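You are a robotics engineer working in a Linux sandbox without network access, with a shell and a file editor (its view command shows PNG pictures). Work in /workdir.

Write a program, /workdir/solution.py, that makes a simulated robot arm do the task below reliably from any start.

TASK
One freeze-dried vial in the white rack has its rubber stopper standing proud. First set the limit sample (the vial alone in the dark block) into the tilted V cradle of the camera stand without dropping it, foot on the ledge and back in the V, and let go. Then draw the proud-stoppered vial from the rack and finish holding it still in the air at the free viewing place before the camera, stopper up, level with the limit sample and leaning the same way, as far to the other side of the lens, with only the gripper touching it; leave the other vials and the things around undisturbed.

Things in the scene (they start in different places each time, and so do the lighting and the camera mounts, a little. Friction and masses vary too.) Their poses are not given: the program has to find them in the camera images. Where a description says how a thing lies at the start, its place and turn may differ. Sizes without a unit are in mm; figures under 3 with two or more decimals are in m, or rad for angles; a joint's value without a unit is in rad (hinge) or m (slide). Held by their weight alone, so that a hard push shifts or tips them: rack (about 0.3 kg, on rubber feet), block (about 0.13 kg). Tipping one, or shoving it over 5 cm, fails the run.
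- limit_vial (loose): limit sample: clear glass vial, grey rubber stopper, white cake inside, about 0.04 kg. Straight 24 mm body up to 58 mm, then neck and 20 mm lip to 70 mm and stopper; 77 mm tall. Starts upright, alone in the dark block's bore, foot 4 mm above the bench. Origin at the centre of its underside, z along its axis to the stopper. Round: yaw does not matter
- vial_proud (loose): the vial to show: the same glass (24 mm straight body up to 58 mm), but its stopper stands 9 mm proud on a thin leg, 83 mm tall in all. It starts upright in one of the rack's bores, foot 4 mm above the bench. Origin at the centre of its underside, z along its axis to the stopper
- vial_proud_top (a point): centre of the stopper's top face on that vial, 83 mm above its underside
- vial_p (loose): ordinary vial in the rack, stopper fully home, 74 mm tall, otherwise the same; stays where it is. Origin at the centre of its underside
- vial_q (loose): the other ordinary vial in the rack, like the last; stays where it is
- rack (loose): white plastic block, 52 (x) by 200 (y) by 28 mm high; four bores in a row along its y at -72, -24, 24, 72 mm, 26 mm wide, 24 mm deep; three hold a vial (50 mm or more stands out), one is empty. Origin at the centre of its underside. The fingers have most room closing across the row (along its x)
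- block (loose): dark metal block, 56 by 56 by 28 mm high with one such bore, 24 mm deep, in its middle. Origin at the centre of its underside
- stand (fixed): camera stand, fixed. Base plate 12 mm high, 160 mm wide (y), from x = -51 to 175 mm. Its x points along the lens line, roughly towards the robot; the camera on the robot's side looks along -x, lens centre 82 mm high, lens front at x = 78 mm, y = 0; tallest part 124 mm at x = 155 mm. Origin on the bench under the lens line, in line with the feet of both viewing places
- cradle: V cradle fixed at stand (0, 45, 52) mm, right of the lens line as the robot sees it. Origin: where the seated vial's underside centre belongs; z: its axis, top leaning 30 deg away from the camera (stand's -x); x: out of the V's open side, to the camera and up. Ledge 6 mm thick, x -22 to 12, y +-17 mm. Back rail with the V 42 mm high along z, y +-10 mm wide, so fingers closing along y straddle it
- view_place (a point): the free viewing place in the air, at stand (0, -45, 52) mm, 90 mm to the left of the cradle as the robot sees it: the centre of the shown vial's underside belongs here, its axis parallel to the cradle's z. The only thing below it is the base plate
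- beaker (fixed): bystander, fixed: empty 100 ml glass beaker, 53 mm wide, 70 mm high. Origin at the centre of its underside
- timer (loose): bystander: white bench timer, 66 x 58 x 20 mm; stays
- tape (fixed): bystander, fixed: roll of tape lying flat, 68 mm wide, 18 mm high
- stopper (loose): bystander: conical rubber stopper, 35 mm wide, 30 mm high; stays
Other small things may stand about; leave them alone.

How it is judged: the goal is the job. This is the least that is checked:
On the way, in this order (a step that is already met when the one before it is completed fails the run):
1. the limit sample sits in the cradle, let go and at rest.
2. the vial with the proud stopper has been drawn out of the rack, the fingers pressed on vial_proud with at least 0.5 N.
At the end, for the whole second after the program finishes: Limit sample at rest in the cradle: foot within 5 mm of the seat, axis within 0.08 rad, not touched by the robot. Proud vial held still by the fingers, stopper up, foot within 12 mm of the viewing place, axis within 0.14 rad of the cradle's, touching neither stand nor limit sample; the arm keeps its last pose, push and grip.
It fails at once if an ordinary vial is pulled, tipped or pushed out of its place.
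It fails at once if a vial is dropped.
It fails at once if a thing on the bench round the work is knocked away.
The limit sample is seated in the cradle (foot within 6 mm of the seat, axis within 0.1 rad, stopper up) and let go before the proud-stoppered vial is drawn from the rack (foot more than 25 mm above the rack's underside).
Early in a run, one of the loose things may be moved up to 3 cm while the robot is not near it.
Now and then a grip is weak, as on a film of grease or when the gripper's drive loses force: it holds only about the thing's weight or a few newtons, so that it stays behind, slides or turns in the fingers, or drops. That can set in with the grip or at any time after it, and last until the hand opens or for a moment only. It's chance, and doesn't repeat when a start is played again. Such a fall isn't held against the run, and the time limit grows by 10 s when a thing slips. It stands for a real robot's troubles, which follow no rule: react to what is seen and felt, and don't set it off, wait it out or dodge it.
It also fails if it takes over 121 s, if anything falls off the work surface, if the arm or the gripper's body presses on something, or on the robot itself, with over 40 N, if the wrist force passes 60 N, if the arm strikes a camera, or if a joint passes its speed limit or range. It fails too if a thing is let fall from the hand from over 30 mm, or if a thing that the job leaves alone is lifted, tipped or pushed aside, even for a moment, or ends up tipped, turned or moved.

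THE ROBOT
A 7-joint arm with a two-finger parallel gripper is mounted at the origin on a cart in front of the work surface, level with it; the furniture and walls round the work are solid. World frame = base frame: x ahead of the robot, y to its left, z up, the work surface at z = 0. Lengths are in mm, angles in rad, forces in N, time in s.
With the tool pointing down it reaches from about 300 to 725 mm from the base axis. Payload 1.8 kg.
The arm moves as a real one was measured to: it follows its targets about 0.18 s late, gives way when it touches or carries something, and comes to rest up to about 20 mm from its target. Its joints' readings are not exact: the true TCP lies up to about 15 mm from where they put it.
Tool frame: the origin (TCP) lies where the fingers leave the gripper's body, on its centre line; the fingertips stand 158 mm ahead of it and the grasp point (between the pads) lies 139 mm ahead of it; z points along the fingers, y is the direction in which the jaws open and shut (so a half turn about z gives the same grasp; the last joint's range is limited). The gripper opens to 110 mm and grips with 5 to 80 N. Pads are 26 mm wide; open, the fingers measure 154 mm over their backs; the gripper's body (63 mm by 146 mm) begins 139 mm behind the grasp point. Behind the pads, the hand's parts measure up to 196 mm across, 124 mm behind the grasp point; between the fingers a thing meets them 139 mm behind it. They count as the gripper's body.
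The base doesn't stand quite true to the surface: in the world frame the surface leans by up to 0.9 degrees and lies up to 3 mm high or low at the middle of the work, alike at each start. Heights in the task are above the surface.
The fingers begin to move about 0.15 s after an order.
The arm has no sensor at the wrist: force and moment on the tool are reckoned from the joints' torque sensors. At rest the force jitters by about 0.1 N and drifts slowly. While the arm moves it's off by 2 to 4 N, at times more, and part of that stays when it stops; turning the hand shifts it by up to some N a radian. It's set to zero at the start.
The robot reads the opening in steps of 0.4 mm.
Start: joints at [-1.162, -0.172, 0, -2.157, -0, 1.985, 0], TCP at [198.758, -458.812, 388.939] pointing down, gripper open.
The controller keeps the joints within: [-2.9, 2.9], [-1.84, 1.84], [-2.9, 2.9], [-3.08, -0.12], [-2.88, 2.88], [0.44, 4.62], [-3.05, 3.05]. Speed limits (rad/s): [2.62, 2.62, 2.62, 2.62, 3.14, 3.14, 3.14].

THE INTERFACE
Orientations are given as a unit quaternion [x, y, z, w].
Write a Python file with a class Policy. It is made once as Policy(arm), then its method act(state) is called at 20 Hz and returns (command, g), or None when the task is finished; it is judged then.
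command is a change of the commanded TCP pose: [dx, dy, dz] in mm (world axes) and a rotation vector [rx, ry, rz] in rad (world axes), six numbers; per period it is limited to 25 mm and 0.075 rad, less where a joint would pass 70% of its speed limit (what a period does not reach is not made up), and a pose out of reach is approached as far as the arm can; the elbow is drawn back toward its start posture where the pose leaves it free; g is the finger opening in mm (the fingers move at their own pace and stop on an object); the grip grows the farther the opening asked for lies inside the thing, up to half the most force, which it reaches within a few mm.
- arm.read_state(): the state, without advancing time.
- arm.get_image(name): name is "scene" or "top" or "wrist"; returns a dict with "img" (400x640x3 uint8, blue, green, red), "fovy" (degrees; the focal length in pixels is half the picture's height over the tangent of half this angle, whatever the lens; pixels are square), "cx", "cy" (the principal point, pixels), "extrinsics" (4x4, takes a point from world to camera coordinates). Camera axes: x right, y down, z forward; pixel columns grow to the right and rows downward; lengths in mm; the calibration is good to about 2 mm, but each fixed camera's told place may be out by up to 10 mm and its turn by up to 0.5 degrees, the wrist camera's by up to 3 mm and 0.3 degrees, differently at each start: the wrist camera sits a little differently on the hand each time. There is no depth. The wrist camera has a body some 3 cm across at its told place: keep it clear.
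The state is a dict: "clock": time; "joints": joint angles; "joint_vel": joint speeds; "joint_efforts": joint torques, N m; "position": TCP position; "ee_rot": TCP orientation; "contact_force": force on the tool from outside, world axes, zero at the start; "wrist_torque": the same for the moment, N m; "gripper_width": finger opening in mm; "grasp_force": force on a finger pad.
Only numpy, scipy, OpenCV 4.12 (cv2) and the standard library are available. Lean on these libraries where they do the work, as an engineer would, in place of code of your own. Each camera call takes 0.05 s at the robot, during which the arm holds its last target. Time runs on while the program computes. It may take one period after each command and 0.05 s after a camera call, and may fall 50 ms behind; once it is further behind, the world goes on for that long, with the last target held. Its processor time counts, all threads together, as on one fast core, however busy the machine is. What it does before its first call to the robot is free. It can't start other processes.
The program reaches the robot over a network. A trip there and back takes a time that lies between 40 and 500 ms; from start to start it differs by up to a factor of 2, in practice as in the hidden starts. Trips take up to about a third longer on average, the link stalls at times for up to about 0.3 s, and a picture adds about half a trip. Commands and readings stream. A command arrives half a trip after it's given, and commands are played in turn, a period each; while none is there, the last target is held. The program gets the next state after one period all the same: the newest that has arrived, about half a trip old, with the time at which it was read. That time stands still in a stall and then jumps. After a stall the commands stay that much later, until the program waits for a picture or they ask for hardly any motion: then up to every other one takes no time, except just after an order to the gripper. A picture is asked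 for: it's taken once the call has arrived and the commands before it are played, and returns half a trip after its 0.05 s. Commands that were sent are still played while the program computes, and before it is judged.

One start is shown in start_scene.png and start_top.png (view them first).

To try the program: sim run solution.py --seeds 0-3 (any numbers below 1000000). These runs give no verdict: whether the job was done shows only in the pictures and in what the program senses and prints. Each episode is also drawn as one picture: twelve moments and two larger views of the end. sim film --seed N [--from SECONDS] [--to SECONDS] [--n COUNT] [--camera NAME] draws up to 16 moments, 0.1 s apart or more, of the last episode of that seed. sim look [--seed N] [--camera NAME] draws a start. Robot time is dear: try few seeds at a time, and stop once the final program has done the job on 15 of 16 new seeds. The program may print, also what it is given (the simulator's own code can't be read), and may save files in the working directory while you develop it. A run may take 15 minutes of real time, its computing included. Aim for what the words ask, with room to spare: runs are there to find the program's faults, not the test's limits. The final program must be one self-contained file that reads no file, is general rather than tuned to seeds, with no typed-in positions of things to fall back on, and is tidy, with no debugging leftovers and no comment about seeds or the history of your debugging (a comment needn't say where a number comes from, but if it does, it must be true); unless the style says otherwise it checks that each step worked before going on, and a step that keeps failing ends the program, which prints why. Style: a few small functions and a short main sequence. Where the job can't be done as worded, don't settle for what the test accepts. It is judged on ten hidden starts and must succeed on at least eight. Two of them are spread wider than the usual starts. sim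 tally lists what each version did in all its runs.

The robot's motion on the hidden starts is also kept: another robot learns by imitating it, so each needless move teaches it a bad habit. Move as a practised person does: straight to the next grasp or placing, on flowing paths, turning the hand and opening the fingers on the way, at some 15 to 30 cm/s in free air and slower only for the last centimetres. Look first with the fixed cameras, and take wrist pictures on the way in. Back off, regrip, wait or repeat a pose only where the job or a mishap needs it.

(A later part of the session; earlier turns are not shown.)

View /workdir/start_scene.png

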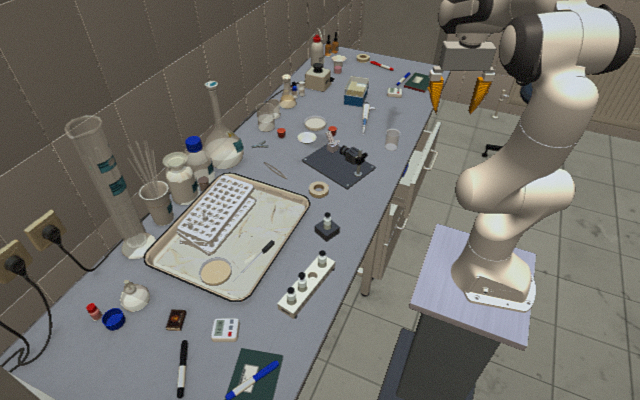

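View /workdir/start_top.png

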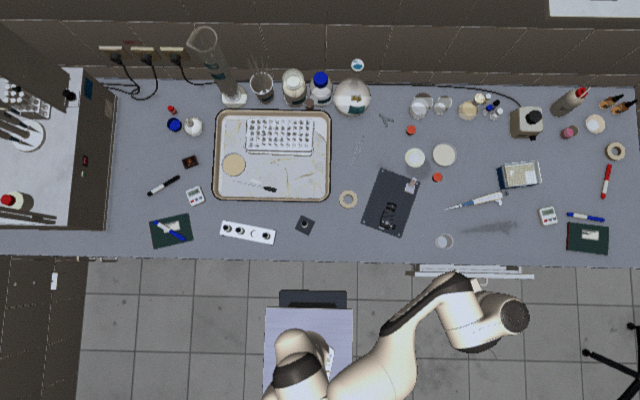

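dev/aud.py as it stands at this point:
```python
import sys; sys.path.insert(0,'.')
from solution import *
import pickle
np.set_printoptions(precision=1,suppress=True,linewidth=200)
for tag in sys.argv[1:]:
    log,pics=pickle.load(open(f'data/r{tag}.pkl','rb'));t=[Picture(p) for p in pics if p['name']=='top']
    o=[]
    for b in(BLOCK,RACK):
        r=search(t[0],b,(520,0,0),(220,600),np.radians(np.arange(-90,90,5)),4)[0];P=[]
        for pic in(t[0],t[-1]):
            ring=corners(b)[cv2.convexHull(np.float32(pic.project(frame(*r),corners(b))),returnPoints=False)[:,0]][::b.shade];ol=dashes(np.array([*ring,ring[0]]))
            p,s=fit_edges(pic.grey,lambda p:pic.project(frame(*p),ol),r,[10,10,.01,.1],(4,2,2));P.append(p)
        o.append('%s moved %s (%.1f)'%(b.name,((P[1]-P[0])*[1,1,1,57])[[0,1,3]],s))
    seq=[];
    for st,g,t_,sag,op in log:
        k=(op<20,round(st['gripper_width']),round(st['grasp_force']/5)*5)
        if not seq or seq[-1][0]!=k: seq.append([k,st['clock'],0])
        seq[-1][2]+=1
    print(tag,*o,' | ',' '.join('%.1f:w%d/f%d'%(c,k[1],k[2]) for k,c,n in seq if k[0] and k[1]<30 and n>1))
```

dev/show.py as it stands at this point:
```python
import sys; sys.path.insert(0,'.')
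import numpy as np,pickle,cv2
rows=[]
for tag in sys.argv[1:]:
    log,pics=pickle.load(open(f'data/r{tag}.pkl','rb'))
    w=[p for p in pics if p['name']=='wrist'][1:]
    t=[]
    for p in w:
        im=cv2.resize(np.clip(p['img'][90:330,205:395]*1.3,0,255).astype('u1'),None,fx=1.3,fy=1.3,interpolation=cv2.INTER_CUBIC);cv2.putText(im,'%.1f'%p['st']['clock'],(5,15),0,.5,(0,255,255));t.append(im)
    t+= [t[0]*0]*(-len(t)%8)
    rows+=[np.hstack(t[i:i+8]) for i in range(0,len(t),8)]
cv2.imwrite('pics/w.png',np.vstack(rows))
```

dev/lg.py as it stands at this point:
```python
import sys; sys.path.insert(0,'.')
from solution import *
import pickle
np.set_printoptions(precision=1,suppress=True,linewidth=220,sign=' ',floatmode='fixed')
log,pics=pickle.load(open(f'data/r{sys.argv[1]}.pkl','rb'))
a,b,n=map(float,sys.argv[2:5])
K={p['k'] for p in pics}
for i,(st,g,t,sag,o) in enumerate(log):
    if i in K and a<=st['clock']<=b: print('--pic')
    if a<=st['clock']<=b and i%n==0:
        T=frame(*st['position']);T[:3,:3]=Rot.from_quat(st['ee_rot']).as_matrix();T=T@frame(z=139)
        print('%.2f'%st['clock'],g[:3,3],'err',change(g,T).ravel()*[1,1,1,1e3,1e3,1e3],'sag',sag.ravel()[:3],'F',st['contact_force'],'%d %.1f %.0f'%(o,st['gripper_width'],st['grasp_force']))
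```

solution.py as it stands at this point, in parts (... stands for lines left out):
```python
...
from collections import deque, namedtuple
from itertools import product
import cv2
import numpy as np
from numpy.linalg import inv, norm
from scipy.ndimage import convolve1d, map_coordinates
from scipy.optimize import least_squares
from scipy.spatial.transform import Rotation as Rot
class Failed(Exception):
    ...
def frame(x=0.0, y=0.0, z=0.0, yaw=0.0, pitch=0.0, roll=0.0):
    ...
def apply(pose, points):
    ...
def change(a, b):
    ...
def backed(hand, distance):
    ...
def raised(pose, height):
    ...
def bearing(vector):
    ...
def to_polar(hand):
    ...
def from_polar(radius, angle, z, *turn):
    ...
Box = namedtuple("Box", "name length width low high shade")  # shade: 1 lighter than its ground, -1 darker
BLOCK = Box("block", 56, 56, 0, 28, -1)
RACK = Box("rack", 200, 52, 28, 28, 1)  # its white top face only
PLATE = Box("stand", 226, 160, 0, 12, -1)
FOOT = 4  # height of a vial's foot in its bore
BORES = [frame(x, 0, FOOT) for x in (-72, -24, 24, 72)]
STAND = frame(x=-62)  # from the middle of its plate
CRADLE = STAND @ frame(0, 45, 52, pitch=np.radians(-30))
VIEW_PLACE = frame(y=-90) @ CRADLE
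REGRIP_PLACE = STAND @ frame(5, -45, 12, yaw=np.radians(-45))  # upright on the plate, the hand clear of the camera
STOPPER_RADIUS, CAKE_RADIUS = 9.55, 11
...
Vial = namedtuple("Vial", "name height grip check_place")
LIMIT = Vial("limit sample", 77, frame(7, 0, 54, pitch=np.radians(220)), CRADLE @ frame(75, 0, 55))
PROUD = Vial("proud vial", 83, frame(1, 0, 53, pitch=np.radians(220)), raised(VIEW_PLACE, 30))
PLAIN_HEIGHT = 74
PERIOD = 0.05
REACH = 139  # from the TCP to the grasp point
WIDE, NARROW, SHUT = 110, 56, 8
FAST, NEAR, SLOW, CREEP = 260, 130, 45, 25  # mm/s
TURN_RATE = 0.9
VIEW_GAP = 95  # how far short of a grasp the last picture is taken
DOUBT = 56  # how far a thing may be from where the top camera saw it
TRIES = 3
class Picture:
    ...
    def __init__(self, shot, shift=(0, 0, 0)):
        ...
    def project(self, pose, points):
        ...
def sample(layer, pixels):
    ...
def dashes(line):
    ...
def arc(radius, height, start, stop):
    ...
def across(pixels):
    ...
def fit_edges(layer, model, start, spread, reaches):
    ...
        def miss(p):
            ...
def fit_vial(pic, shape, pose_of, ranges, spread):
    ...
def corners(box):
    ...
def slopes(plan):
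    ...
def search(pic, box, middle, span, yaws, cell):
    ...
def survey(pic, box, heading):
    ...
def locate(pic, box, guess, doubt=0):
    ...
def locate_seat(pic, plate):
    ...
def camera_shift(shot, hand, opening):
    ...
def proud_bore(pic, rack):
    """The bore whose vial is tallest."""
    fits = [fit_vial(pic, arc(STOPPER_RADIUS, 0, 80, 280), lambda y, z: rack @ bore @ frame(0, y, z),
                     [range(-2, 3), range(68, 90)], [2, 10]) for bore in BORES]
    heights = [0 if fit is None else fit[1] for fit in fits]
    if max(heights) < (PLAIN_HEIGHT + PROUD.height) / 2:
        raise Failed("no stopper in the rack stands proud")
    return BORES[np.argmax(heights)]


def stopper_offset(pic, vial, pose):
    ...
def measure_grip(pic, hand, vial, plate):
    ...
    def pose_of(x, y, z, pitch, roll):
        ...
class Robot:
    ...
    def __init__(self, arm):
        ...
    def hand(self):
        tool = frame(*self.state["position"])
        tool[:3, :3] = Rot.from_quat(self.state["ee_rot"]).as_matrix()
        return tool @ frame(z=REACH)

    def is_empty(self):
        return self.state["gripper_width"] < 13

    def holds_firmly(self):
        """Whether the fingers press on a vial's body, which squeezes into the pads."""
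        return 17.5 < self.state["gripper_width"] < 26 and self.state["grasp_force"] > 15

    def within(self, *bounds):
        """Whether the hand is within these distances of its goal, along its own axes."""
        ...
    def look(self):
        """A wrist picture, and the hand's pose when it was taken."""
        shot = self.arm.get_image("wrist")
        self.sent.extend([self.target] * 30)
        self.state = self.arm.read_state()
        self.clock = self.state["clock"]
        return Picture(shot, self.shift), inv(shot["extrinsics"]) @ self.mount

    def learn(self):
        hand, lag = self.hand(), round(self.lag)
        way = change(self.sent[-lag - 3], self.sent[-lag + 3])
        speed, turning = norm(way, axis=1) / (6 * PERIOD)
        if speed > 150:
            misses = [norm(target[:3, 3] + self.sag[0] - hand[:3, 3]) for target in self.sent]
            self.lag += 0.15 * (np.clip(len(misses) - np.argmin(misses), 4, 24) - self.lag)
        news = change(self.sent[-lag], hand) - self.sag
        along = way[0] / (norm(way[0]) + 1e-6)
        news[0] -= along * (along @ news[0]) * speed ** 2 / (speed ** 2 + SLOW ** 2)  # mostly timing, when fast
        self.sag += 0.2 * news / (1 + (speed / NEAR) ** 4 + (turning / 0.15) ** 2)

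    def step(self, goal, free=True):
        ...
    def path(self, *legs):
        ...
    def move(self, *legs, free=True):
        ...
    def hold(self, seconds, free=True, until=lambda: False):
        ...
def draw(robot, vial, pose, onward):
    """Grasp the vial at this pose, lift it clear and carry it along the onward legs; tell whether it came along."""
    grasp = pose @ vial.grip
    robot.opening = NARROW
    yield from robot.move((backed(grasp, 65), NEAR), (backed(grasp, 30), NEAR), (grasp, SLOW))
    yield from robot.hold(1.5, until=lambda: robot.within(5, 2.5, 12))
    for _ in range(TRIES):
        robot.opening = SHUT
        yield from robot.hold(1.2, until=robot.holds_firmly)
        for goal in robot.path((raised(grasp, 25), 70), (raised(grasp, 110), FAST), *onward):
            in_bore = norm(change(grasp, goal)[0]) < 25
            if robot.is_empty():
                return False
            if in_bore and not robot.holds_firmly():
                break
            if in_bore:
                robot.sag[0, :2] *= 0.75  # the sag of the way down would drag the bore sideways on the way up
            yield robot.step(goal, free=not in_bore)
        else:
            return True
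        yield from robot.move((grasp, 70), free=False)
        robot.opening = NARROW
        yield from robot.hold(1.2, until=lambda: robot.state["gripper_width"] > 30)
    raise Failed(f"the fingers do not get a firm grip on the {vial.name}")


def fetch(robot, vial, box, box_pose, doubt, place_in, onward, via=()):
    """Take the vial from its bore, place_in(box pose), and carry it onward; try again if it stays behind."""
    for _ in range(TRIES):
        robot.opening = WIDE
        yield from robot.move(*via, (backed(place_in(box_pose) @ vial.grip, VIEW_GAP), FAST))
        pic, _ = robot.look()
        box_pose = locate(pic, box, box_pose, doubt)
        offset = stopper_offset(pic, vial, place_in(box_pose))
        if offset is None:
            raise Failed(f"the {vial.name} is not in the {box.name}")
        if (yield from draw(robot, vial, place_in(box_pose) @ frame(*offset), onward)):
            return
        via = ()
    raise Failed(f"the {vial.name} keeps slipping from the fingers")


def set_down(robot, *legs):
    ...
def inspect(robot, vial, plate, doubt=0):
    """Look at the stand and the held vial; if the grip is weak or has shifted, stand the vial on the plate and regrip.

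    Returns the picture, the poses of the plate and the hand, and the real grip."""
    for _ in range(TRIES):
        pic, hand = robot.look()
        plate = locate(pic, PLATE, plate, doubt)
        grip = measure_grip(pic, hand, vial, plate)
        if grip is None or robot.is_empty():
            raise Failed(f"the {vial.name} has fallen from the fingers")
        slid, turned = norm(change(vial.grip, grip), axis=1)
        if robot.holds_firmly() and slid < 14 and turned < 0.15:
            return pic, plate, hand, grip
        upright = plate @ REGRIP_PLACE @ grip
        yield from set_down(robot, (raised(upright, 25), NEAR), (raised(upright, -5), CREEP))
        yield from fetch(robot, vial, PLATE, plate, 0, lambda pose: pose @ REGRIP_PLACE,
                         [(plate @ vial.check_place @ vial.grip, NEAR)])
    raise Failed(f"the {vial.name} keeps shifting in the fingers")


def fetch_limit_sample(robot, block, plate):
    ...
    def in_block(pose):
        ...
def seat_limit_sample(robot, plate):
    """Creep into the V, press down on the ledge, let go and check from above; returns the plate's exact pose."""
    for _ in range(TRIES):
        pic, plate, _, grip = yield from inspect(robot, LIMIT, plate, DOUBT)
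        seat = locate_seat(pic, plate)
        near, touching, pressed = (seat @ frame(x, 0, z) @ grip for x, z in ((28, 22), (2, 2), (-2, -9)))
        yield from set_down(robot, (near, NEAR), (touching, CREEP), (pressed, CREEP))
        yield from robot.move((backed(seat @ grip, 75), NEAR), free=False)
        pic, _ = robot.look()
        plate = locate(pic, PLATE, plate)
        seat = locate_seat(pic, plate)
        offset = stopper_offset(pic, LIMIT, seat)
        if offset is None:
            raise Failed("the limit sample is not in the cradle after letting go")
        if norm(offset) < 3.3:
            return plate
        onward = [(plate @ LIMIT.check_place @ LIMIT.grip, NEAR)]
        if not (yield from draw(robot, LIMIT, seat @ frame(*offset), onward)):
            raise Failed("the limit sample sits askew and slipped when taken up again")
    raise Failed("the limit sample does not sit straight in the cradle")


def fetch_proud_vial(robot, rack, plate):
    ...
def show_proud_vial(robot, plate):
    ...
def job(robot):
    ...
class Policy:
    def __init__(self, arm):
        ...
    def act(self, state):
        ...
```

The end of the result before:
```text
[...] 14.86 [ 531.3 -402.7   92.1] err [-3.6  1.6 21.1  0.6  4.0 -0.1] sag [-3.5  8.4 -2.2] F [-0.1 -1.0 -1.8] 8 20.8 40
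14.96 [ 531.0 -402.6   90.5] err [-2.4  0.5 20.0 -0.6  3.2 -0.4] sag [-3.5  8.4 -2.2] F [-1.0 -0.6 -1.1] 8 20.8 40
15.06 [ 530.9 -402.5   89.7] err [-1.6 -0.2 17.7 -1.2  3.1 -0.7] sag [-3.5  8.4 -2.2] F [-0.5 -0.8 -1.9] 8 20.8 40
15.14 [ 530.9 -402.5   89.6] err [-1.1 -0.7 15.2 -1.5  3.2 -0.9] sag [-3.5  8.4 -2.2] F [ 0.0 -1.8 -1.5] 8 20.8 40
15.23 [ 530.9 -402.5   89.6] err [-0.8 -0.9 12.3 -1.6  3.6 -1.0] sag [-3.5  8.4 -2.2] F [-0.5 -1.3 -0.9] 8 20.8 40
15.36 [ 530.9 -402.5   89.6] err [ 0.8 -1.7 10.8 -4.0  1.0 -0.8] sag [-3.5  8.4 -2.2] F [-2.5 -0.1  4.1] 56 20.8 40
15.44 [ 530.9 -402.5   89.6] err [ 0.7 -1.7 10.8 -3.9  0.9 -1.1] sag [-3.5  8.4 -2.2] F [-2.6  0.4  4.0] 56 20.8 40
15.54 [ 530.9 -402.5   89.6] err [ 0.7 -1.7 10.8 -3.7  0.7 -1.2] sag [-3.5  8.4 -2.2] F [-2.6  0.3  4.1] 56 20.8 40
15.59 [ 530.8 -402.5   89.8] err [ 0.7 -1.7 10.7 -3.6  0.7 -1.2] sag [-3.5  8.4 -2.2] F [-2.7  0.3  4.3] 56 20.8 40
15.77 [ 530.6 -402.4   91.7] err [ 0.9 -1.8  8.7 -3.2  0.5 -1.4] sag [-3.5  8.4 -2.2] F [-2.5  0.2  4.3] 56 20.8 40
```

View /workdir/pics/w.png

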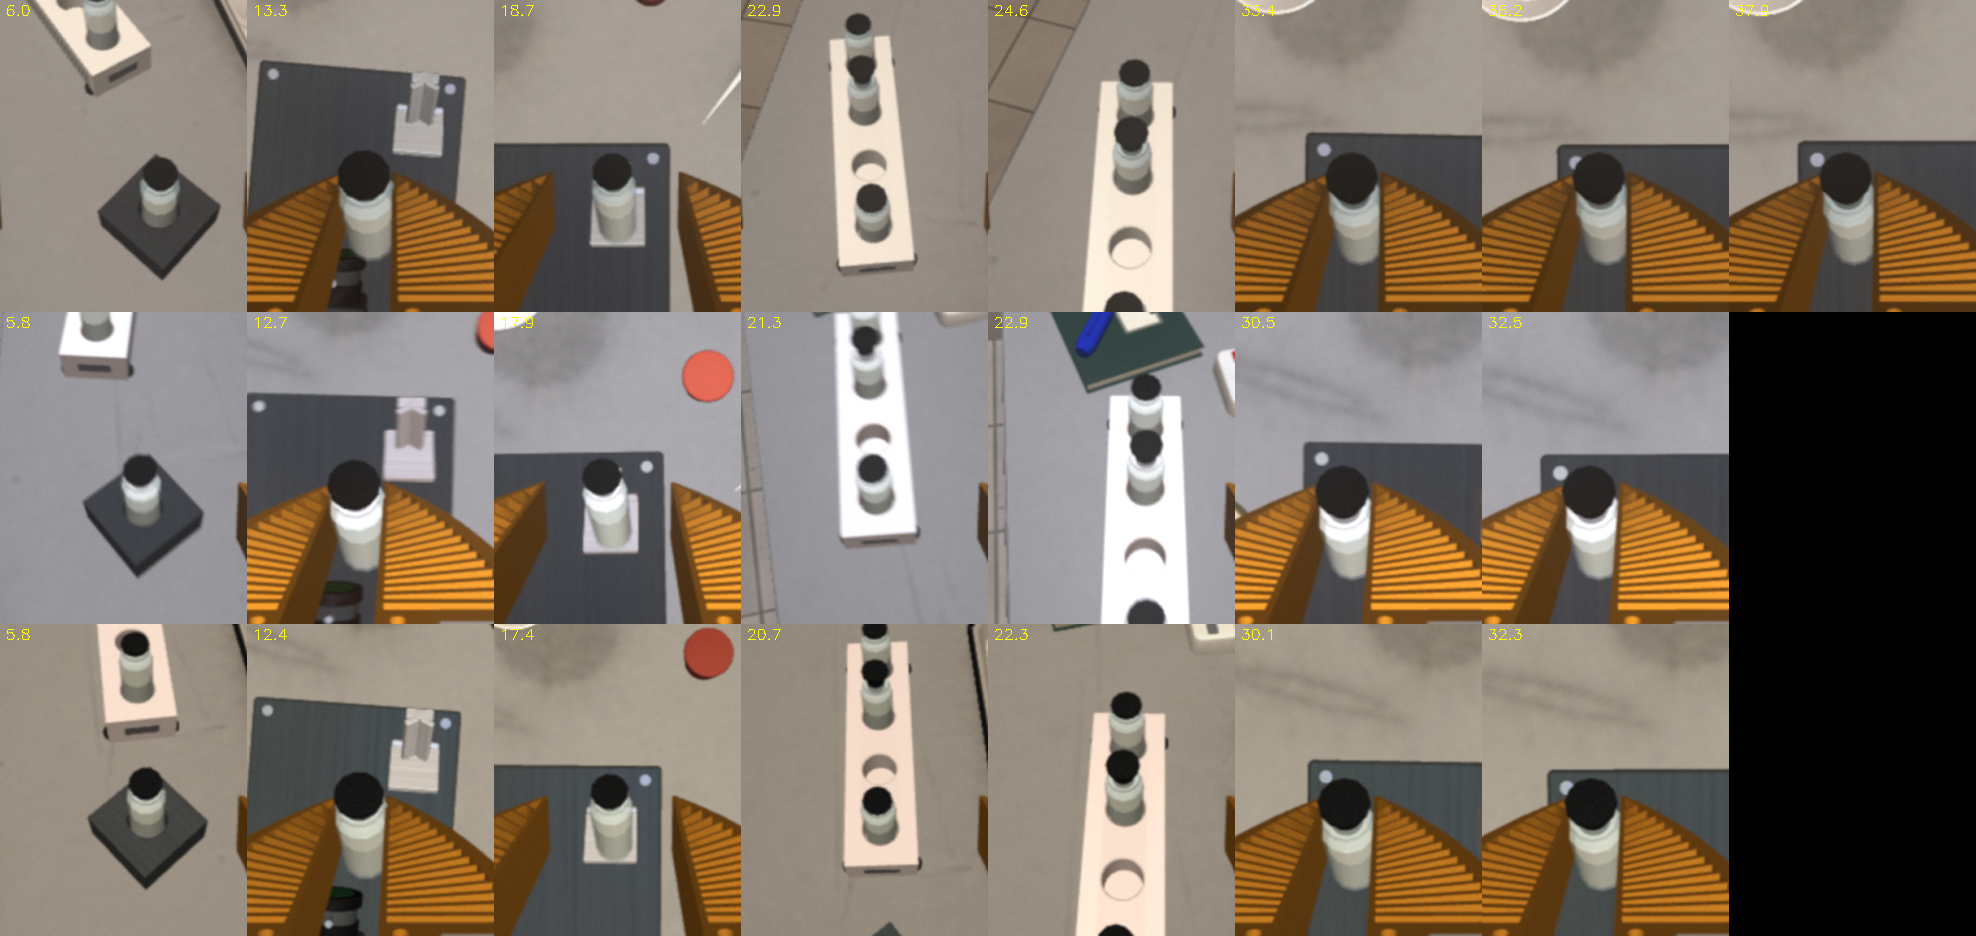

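```bash
cd /workdir; cat > dev/lag.py <<'E'
import sys; sys.path.insert(0,'.')
from solution import *
import pickle
np.set_printoptions(precision=1,suppress=True,linewidth=220)
def H(st):
    T=frame(*st['position']);T[:3,:3]=Rot.from_quat(st['ee_rot']).as_matrix();return T@frame(z=139)
for tag in sys.argv[1:]:
    log,pics=pickle.load(open(f'data/r{tag}.pkl','rb'));K=sorted({p['k'] for p in pics})
    T=np.array([l[2][:3,3] for l in log]);M=np.array([H(l[0])[:3,3] for l in log]);C=np.array([l[0]['clock'] for l in log]);o=[]
    for a,b in zip(K,K[1:]):
        if b-a<45: continue
        t=np.vstack([np.tile(T[max(a-1,0)],(30,1)),T[a:b]]);m=M[a+1:b];c=C[a+1:b];idx=np.arange(1,b-a);fr=idx+(c-c[0])/.05-(idx-1);fr-=np.median(fr-idx)
        r=[]
        for al in(1,.5,.33,.25,.18):
            f=t.copy()
            for i in range(1,len(f)): f[i]=f[i-1]+al*(t[i]-f[i-1])
            e=[(np.sqrt(np.var(m-np.array([np.interp(fr+30-d,np.arange(len(f)),f[:,j]) for j in range(3)]).T,axis=0).sum()),d) for d in np.arange(2,20,.25)]
            r.append('%.1f@%.1f'%min(e))
        print(tag,'%.0f'%C[a],*r)
E
python3 dev/lag.py 008750 994894 010056 006894
```

```text
008750 1 5.2@15.0 5.2@14.0 5.3@13.0 5.5@12.0 5.9@10.5
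008750 5 6.6@17.2 6.6@16.2 6.7@15.2 7.0@14.5 7.8@13.0
008750 12 6.2@18.2 6.2@17.2 6.2@16.5 6.2@15.5 6.4@14.5
008750 18 11.8@16.8 11.7@15.8 11.4@14.8 11.1@13.8 10.6@12.2
008750 24 6.7@19.0 6.6@18.0 6.4@17.0 6.2@16.0 6.3@14.5
994894 0 5.8@13.0 5.8@12.0 5.9@11.0 6.1@10.0 6.6@8.5
994894 5 7.7@16.5 7.6@15.5 7.5@14.5 7.5@13.5 7.8@12.2
994894 12 6.2@14.8 6.2@13.8 6.2@13.0 6.3@12.2 6.4@11.2
994894 17 4.6@13.0 4.9@12.0 5.7@11.0 6.9@10.0 9.3@8.5
994894 22 7.1@14.0 7.1@13.0 7.2@12.0 7.7@11.2 9.0@9.8
010056 0 5.2@13.0 5.2@12.0 5.1@11.0 5.2@10.0 5.5@8.5
010056 5 6.8@14.5 6.8@13.5 6.9@12.5 7.1@11.5 7.9@10.2
010056 12 5.5@15.0 5.5@14.2 5.4@13.2 5.3@12.5 5.3@11.5
010056 17 3.0@14.2 3.1@13.2 3.7@12.2 4.7@11.2 6.8@9.8
010056 22 9.2@15.0 9.1@14.0 8.9@13.0 8.9@12.2 9.2@10.8
006894 0 7.2@13.5 7.1@12.5 6.9@11.5 6.6@10.5 6.3@9.2
006894 4 6.7@12.2 6.7@11.2 6.8@10.2 7.0@9.5 7.6@8.0
006894 10 5.8@12.2 5.8@11.5 5.8@10.5 5.8@9.8 6.0@8.8
006894 15 4.7@11.8 4.7@10.8 4.8@9.8 5.0@8.8 5.7@7.2
006894 20 7.8@12.8 7.8@12.0 7.7@11.0 7.7@10.0 8.1@8.5
```

```bash
cd /workdir; python3 - <<'E'
s=open('solution.py').read()
def rep(a,b):
    global s
    assert s.count(a)==1,(a,s.count(a)); s=s.replace(a,b)
rep("(speed ** 2 + SLOW ** 2)","(speed ** 2 + CREEP ** 2)")
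rep("change(self.sent[-lag - 3], self.sent[-lag + 3])","change(self.sent[-lag - 4], self.sent[-lag + 4])")
rep("/ (6 * PERIOD)","/ (8 * PERIOD)")
rep("np.argmin(misses), 4, 24)","np.argmin(misses), 5, 24)")
rep('''when it was taken."""
''','''when it was taken."""
        yield from self.hold(0.15)  # the arm is still braking, which would blur it
''')
s=s.replace("= robot.look()","= yield from robot.look()")
rep('''    if max(heights) < (PLAIN_HEIGHT + PROUD.height) / 2:
''','''    second, tallest = sorted(heights)[-2:]
    if tallest < max(second, PLAIN_HEIGHT - 2) + 4:
''')
rep("norm(offset) < 3.3","norm(offset) < 2.7")
open('solution.py','w').write(s)
E
cat > dev/inj.py <<'E'

# fault injection
_n = {}
def _once(k):
    _n[k] = _n.get(k, 0) + 1; return _n[k] == 1
if MODE == 'askew':
    _ls = locate_seat
    def locate_seat(pic, plate): return _ls(pic, plate) @ frame(y=4.5 * _once('s'))
    _step = Robot.step
    def _st(self, goal, free=True):
        c, g = _step(self, goal, free)
        if g == SHUT and goal[1, 3] > 60 and self.clock > 20 and _n.get('b', 0) < 2:
            _n['b'] = 1
            if goal[2, 3] > 110: _n['b'] = 2
            elif self.state['grasp_force'] > 15 or _n.get('c'):
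                _n['c'] = 1; self.holds_firmly = lambda: True; g = 32
        elif 'holds_firmly' in self.__dict__: del self.holds_firmly
        return c, g
    Robot.step = _st
if MODE == 'regrip':
    _mg = measure_grip
    def measure_grip(pic, hand, vial, plate):
        r = _mg(pic, hand, vial, plate)
        if _once(vial.name): _n['weak'] = 1
        return r
    _hf = Robot.holds_firmly
    Robot.holds_firmly = lambda self: (not _n.pop('weak', 0)) and _hf(self)
E
cat > dev/runi.sh <<'E'
cd /workdir; (cat solution.py dev/tail.py; echo "MODE='$1'"; cat dev/inj.py) > dev/reci.py; sim run dev/reci.py --seeds $2 > dev/last.txt; cat dev/last.txt >> dev/all.txt
grep -v -E "survey|locate|printed" dev/last.txt | sed 's/  peaks.*limit)://; s/of it while.*//' | awk '/^ *fit/{printf "%s;", $0; next}{print}' | sed 's/  */ /g'
python3 dev/aud.py $(grep TAG dev/last.txt | awk '{print $2}')
E
bash dev/runi.sh askew 16; bash dev/runi.sh regrip 17
```

```text
seed 16: ran (52.03 s, 0.98 s 
 {'wrist_N': 4.73, 'joint_speed': 0.46}
 fit [-0.4 0.6]; fit [-2.8 0.2 -0.9 0.9 0.3]; down [ 1.29 -0.31 1.04] 14.9
 fit [1.7 4. ]; fit [-3. -0.2 0.6 0.5 -1.9]; down [ 1.45 -1.12 1.54] 24.7
 fit [-3. -1.1]; fit [ 2.7 0. 3.5 -5.8 0.1]; down [ 1.04 -0.09 1.94] 35.0
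 fit [-0.9 0.9]; fit [ 0.5 82. ]; fit [ 0.4 73.8]; fit None; fit [ 0.5 74.1]; fit [0.2 0.3]; REGRIP 46.3833
 LOST 47.8333
 fit None; Stopped: the proud vial is not in the rack
 TAG 000282
seed 16 drawn, picture: /workdir/pics/film_26_16.png
1 run
000282 block moved [-17.6   2.6  -7.2] (0.4) rack moved [ 0.3 -0.2  0.3] (0.7)  |  8.1:w21/f40 9.9:w23/f5 10.0:w19/f40 19.2:w19/f40 29.7:w19/f40 47.0:w19/f40
seed 17: ran (20.3 s, 0.42 s 
 {'wrist_N': 11.8, 'joint_speed': 0.71}
 fit [0. 0.8]; fit [-1.4 0. 3.4 -1.3 -1. ]; down [ 0.14 10.29 -20.18] 16.3
 fit None; Stopped: the limit sample is not in the stand
 TAG 983464
seed 17 drawn, picture: /workdir/pics/film_27_17.png
1 run
983464 block moved [-2.6  2.7 -4.3] (0.6) rack moved [-0. -0.  0.] (1.0)  |  9.1:w21/f40
```

```bash
cd /workdir; python3 dev/show.py 000282 983464; python3 dev/lg.py 983464 13 19.5 3; python3 dev/lg.py 000282 45 50 3; sim film --seed 17 --from 13.5 --to 19.5 --n 12 --camera wrist
```

View /workdir/pics/w.png

View /workdir/pics/film_26_16.png

```text
13.43 [ 499.2 -415.9  183.7] err [ -1.8  -0.4   2.6 -16.3 -17.6  39.9] sag [ 2.6  1.5 -3.0] F [-0.6 -1.9 -0.3] 8 20.8 40
13.57 [ 506.4 -410.1  172.1] err [ -9.0  -6.1  14.2  16.0  31.6 124.2] sag [ 2.7  1.9 -3.3] F [-0.7 -1.6 -0.2] 8 20.8 40
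13.71 [ 515.6 -402.5  156.9] err [-18.3 -13.8  29.3  64.1  91.6 233.7] sag [ 2.8  2.1 -3.5] F [-0.8 -1.7 -0.4] 8 20.8 40
13.88 [ 524.8 -394.5  141.7] err [-27.5 -21.7  44.6 119.4 146.8 343.1] sag [ 2.8  2.1 -3.5] F [-0.9 -2.0 -0.5] 8 20.8 40
14.01 [ 533.9 -386.4  126.5] err [-37.3 -29.5  59.7 186.2 196.8 439.7] sag [ 2.5  2.3 -3.6] F [-1.5 -1.4 -0.6] 8 20.8 40
14.16 [ 542.9 -378.1  111.3] err [-45.7 -36.5  73.2 262.8 235.7 511.7] sag [ 2.4  2.5 -3.8] F [-0.8 -0.8 -0.3] 8 20.8 40
14.33 [ 551.6 -369.6   96.1] err [-44.1 -45.8  81.2 306.7 233.2 527.0] sag [ 2.5  2.5 -3.7] F [-0.2 -1.6  0.3] 8 20.8 40
14.48 [ 558.3 -363.0   83.6] err [-40.1 -46.9  77.3 311.0 209.4 501.1] sag [ 2.6  2.3 -3.7] F [ 0.2 -0.5  0.8] 8 20.8 40
14.63 [ 560.3 -361.0   77.2] err [-34.6 -38.1  65.7 269.2 174.5 418.9] sag [ 2.7  2.2 -3.7] F [ 1.0  0.0 -1.2] 8 20.8 40
14.75 [ 560.3 -360.9   73.4] err [-30.5 -29.6  58.0 225.8 147.8 347.7] sag [ 2.7  2.2 -3.8] F [ 0.1  1.4 -1.1] 8 20.8 40
14.91 [ 560.3 -360.9   69.7] err [-26.3 -21.7  49.9 167.2 116.5 257.2] sag [ 2.7  2.2 -3.8] F [-0.2 -0.5 -0.3] 8 20.8 40
15.04 [ 560.3 -360.9   65.9] err [-20.9 -12.1  42.7 123.1  79.1 187.0] sag [ 2.6  2.3 -3.8] F [ 1.4 -0.5 -0.9] 8 20.8 40
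15.22 [ 560.3 -360.9   62.2] err [-15.6   2.5  27.9  79.0  56.4 101.3] sag [ 2.4  2.4 -3.8] F [ 1.0  1.2 -1.9] 8 20.8 40
15.37 [ 560.3 -360.9   58.4] err [-9.7  7.7 23.1 66.3 52.0 79.5] sag [ 1.8  3.0 -3.8] F [ 2.1 -0.1 -1.6] 8 20.8 40
15.47 [ 560.3 -360.9   54.7] err [-8.3  5.7 24.2 63.1 51.2 75.1] sag [-0.3  4.8 -3.5] F [ 0.5 -0.2 -2.1] 8 20.8 40
15.67 [ 560.3 -360.9   51.8] err [-10.7  -1.2  25.4  55.4  53.3  67.8] sag [-0.3  4.8 -3.5] F [ 1.1 -1.5 -0.0] 8 20.8 40
15.81 [ 560.3 -360.9   51.0] err [-11.7  -2.0  24.3  53.0  53.7  65.5] sag [-0.3  4.8 -3.5] F [ 1.2 -0.3  0.0] 8 20.8 40
15.94 [ 560.3 -360.9   50.9] err [-12.3  -2.3  21.5  51.2  54.2  63.3] sag [-0.3  4.8 -3.5] F [-0.3 -1.7  1.4] 8 20.8 40
16.12 [ 560.3 -360.9   50.9] err [-12.1  -3.3  17.1  45.8  49.4  55.9] sag [-0.3  4.8 -3.5] F [-0.0 -0.5  1.4] 56 20.8 40
16.28 [ 560.3 -360.9   50.9] err [-10.2  -4.0  12.4  37.6  37.3  44.0] sag [-0.3  4.8 -3.5] F [ 0.9  0.4 -0.1] 56 20.8 40
16.43 [ 560.1 -360.1   52.1] err [-8.3 -5.1  9.1 33.6 35.0 41.3] sag [-2.6  3.4 -2.4] F [ 1.8  0.3  2.3] 110 20.8 40
16.58 [ 558.0 -350.9   64.8] err [ -5.9 -14.7  -3.7  30.7  35.7  40.9] sag [-5.2  1.8  0.7] F [ 1.2  0.2  2.2] 110 20.8 40
16.72 [ 552.7 -330.9   92.8] err [ -0.6 -34.7 -31.7  25.3  37.7  41.0] sag [-6.8  1.0  3.5] F [ 1.8 -0.3  1.6] 110 23.8 0
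16.88 [ 547.1 -312.1  119.9] err [  5.1 -53.7 -59.3  20.0  40.0  41.0] sag [-7.6  0.5  4.9] F [ 1.7 -0.3  1.1] 110 54.4 0
16.97 [ 544.6 -304.2  131.3] err [  7.7 -61.6 -71.0  17.8  41.1  41.0] sag [-7.9  0.3  5.2] F [ 2.2 -0.0  1.1] 110 55.6 0
17.10 [ 544.4 -303.6  132.2] err [  9.9 -61.8 -71.7  14.6  32.4  37.6] sag [-7.7  0.2  5.5] F [10.5  0.4 -2.8] 110 67.7 7
45.17 [ 416.8  146.7   57.1] err [-4.7 -0.3 -0.5 -2.6  4.1 -0.4] sag [-8.1  1.6  3.7] F [-0.5  6.7  2.6] 56 55.9 0
45.33 [ 416.8  146.7   57.1] err [-4.7 -0.5 -0.9 -2.3  3.3 -0.1] sag [-9.3  1.6  3.3] F [ 0.3  7.1  2.4] 56 55.9 0
45.42 [ 416.8  146.7   57.1] err [-4.5 -0.6 -0.9 -2.2  2.4 -0.1] sag [-10.0   1.6   3.0] F [ 0.3  6.9  2.5] 56 55.9 0
45.63 [ 416.8  146.7   57.1] err [-3.7 -0.8 -0.6 -2.3  0.8 -0.2] sag [-10.4   1.3   2.9] F [ 0.6  6.9  3.4] 8 55.9 0
45.78 [ 416.8  146.7   57.1] err [-3.1 -0.6 -0.4 -2.3  0.1  0.1] sag [-10.6   1.2   3.0] F [ 0.4  7.6  3.4] 8 55.9 0
45.93 [ 416.8  146.7   57.1] err [-2.5 -0.4 -0.5 -2.1 -0.3  0.2] sag [-10.9   1.2   3.0] F [-0.2  7.6  2.7] 8 55.9 0
46.08 [ 416.8  146.7   57.1] err [-1.5 -0.4 -0.5 -2.0 -1.0 -0.0] sag [-11.1   1.2   2.9] F [-0.4  7.2  2.3] 8 55.9 0
46.21 [ 416.8  146.7   57.1] err [-0.4 -0.6 -0.4 -2.1 -1.9 -0.3] sag [-11.0   1.1   2.7] F [-1.3  6.8  2.6] 8 55.9 0
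46.38 [ 416.8  146.7   57.2] err [ 0.5 -0.5 -0.3 -2.1 -2.7 -0.3] sag [-8.1  0.7  2.7] F [-1.9  6.9  3.0] 32 19.7 42
46.52 [ 416.8  146.7   59.7] err [ 0.6 -0.4 -2.8 -2.2 -2.9 -0.0] sag [-3.4  0.3  2.7] F [-1.7  6.8  3.3] 32 19.3 40
46.68 [ 416.8  146.7   67.7] err [  0.6  -0.5 -10.9  -2.5  -2.9   0.0] sag [-1.4  0.1  2.7] F [-1.8  7.1  3.6] 32 19.3 40
46.83 [ 416.8  146.7   80.9] err [  0.6  -0.5 -24.1  -2.7  -3.0   0.2] sag [-0.6  0.1  2.7] F [-1.9  7.2  3.9] 32 19.3 40
46.96 [ 416.8  146.7  107.6] err [  0.7  -0.5 -50.8  -2.8  -3.1   0.3] sag [-4.2  0.1  2.3] F [-2.0  7.3  4.3] 32 19.3 40
47.09 [ 418.1  145.7  143.0] err [ -0.6   0.6 -86.1  -0.7  -3.0   8.0] sag [-4.6  0.1  2.0] F [-2.0  7.1  4.7] 8 19.3 40
47.24 [ 428.6  137.6  163.8] err [ -11.0    9.0 -106.9   16.6   -2.4   68.8] sag [-3.9  0.2  1.7] F [-0.8  7.2  3.0] 8 31.0 0
47.39 [ 448.7  120.6  167.1] err [ -31.0   26.2 -110.0   49.2   -4.7  189.9] sag [-2.5  0.2  1.3] F [-0.7  7.3  3.1] 8 32.1 0
47.57 [ 469.8  100.1  167.0] err [ -49.0   46.5 -104.4   82.8  -23.1  322.3] sag [-1.6  0.1  1.1] F [ 0.4  8.0  2.6] 8 32.1 0
47.73 [ 490.0   77.6  167.0] err [-68.2  69.4 -85.1 122.7 -36.6 457.5] sag [-0.9  0.2  1.0] F [ 0.6  6.9  0.6] 8 32.1 0
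47.88 [ 502.8   61.7  166.9] err [-77.1  84.8 -52.4 146.7 -45.6 537.7] sag [-0.4  0.1  0.9] F [-0.9  6.3  3.6] 110 11.0 20
48.01 [ 498.1   63.4  164.8] err [-63.8  79.1 -22.6 125.1 -49.5 469.4] sag [ 0.3 -0.1  0.7] F [ 1.1  8.3  2.8] 110 8.7 28
48.17 [ 483.1   68.7  158.0] err [-34.6  63.9   7.3  83.3 -41.2 277.7] sag [ 0.5 -0.0  0.5] F [ 0.7  7.1  3.2] 110 8.7 28
48.23 [ 463.4   74.9  149.1] err [ -6.6  50.3  19.7  36.9 -30.5  96.5] sag [ 0.6  0.0  0.5] F [ 1.2  7.4  2.5] 110 8.7 29
48.47 [ 443.6   80.5  140.2] err [  41.9   12.3   26.1  -52.2   -8.0 -232.6] sag [ 0.6  0.1  0.6] F [ 2.0  5.5  0.6] 110 8.7 29
48.59 [ 427.3   84.5  132.9] err [  70.7   -9.5   32.8 -108.1    4.1 -436.4] sag [ 0.7  0.1  0.5] F [ 3.4  5.7  2.3] 110 8.7 29
48.78 [ 421.1   85.9  130.1] err [  79.4  -17.4   35.4 -123.5    8.4 -504.3] sag [ 0.1  1.1 -0.0] F [ 0.9  6.7  3.6] 110 67.7 0
48.93 [ 420.7   85.9  129.9] err [  70.5  -16.0   32.0 -115.1   -0.0 -450.3] sag [ 0.1  1.4 -0.0] F [ 4.0  5.7  3.0] 110 107.4 0
picture: /workdir/pics/part_1_17.png
```

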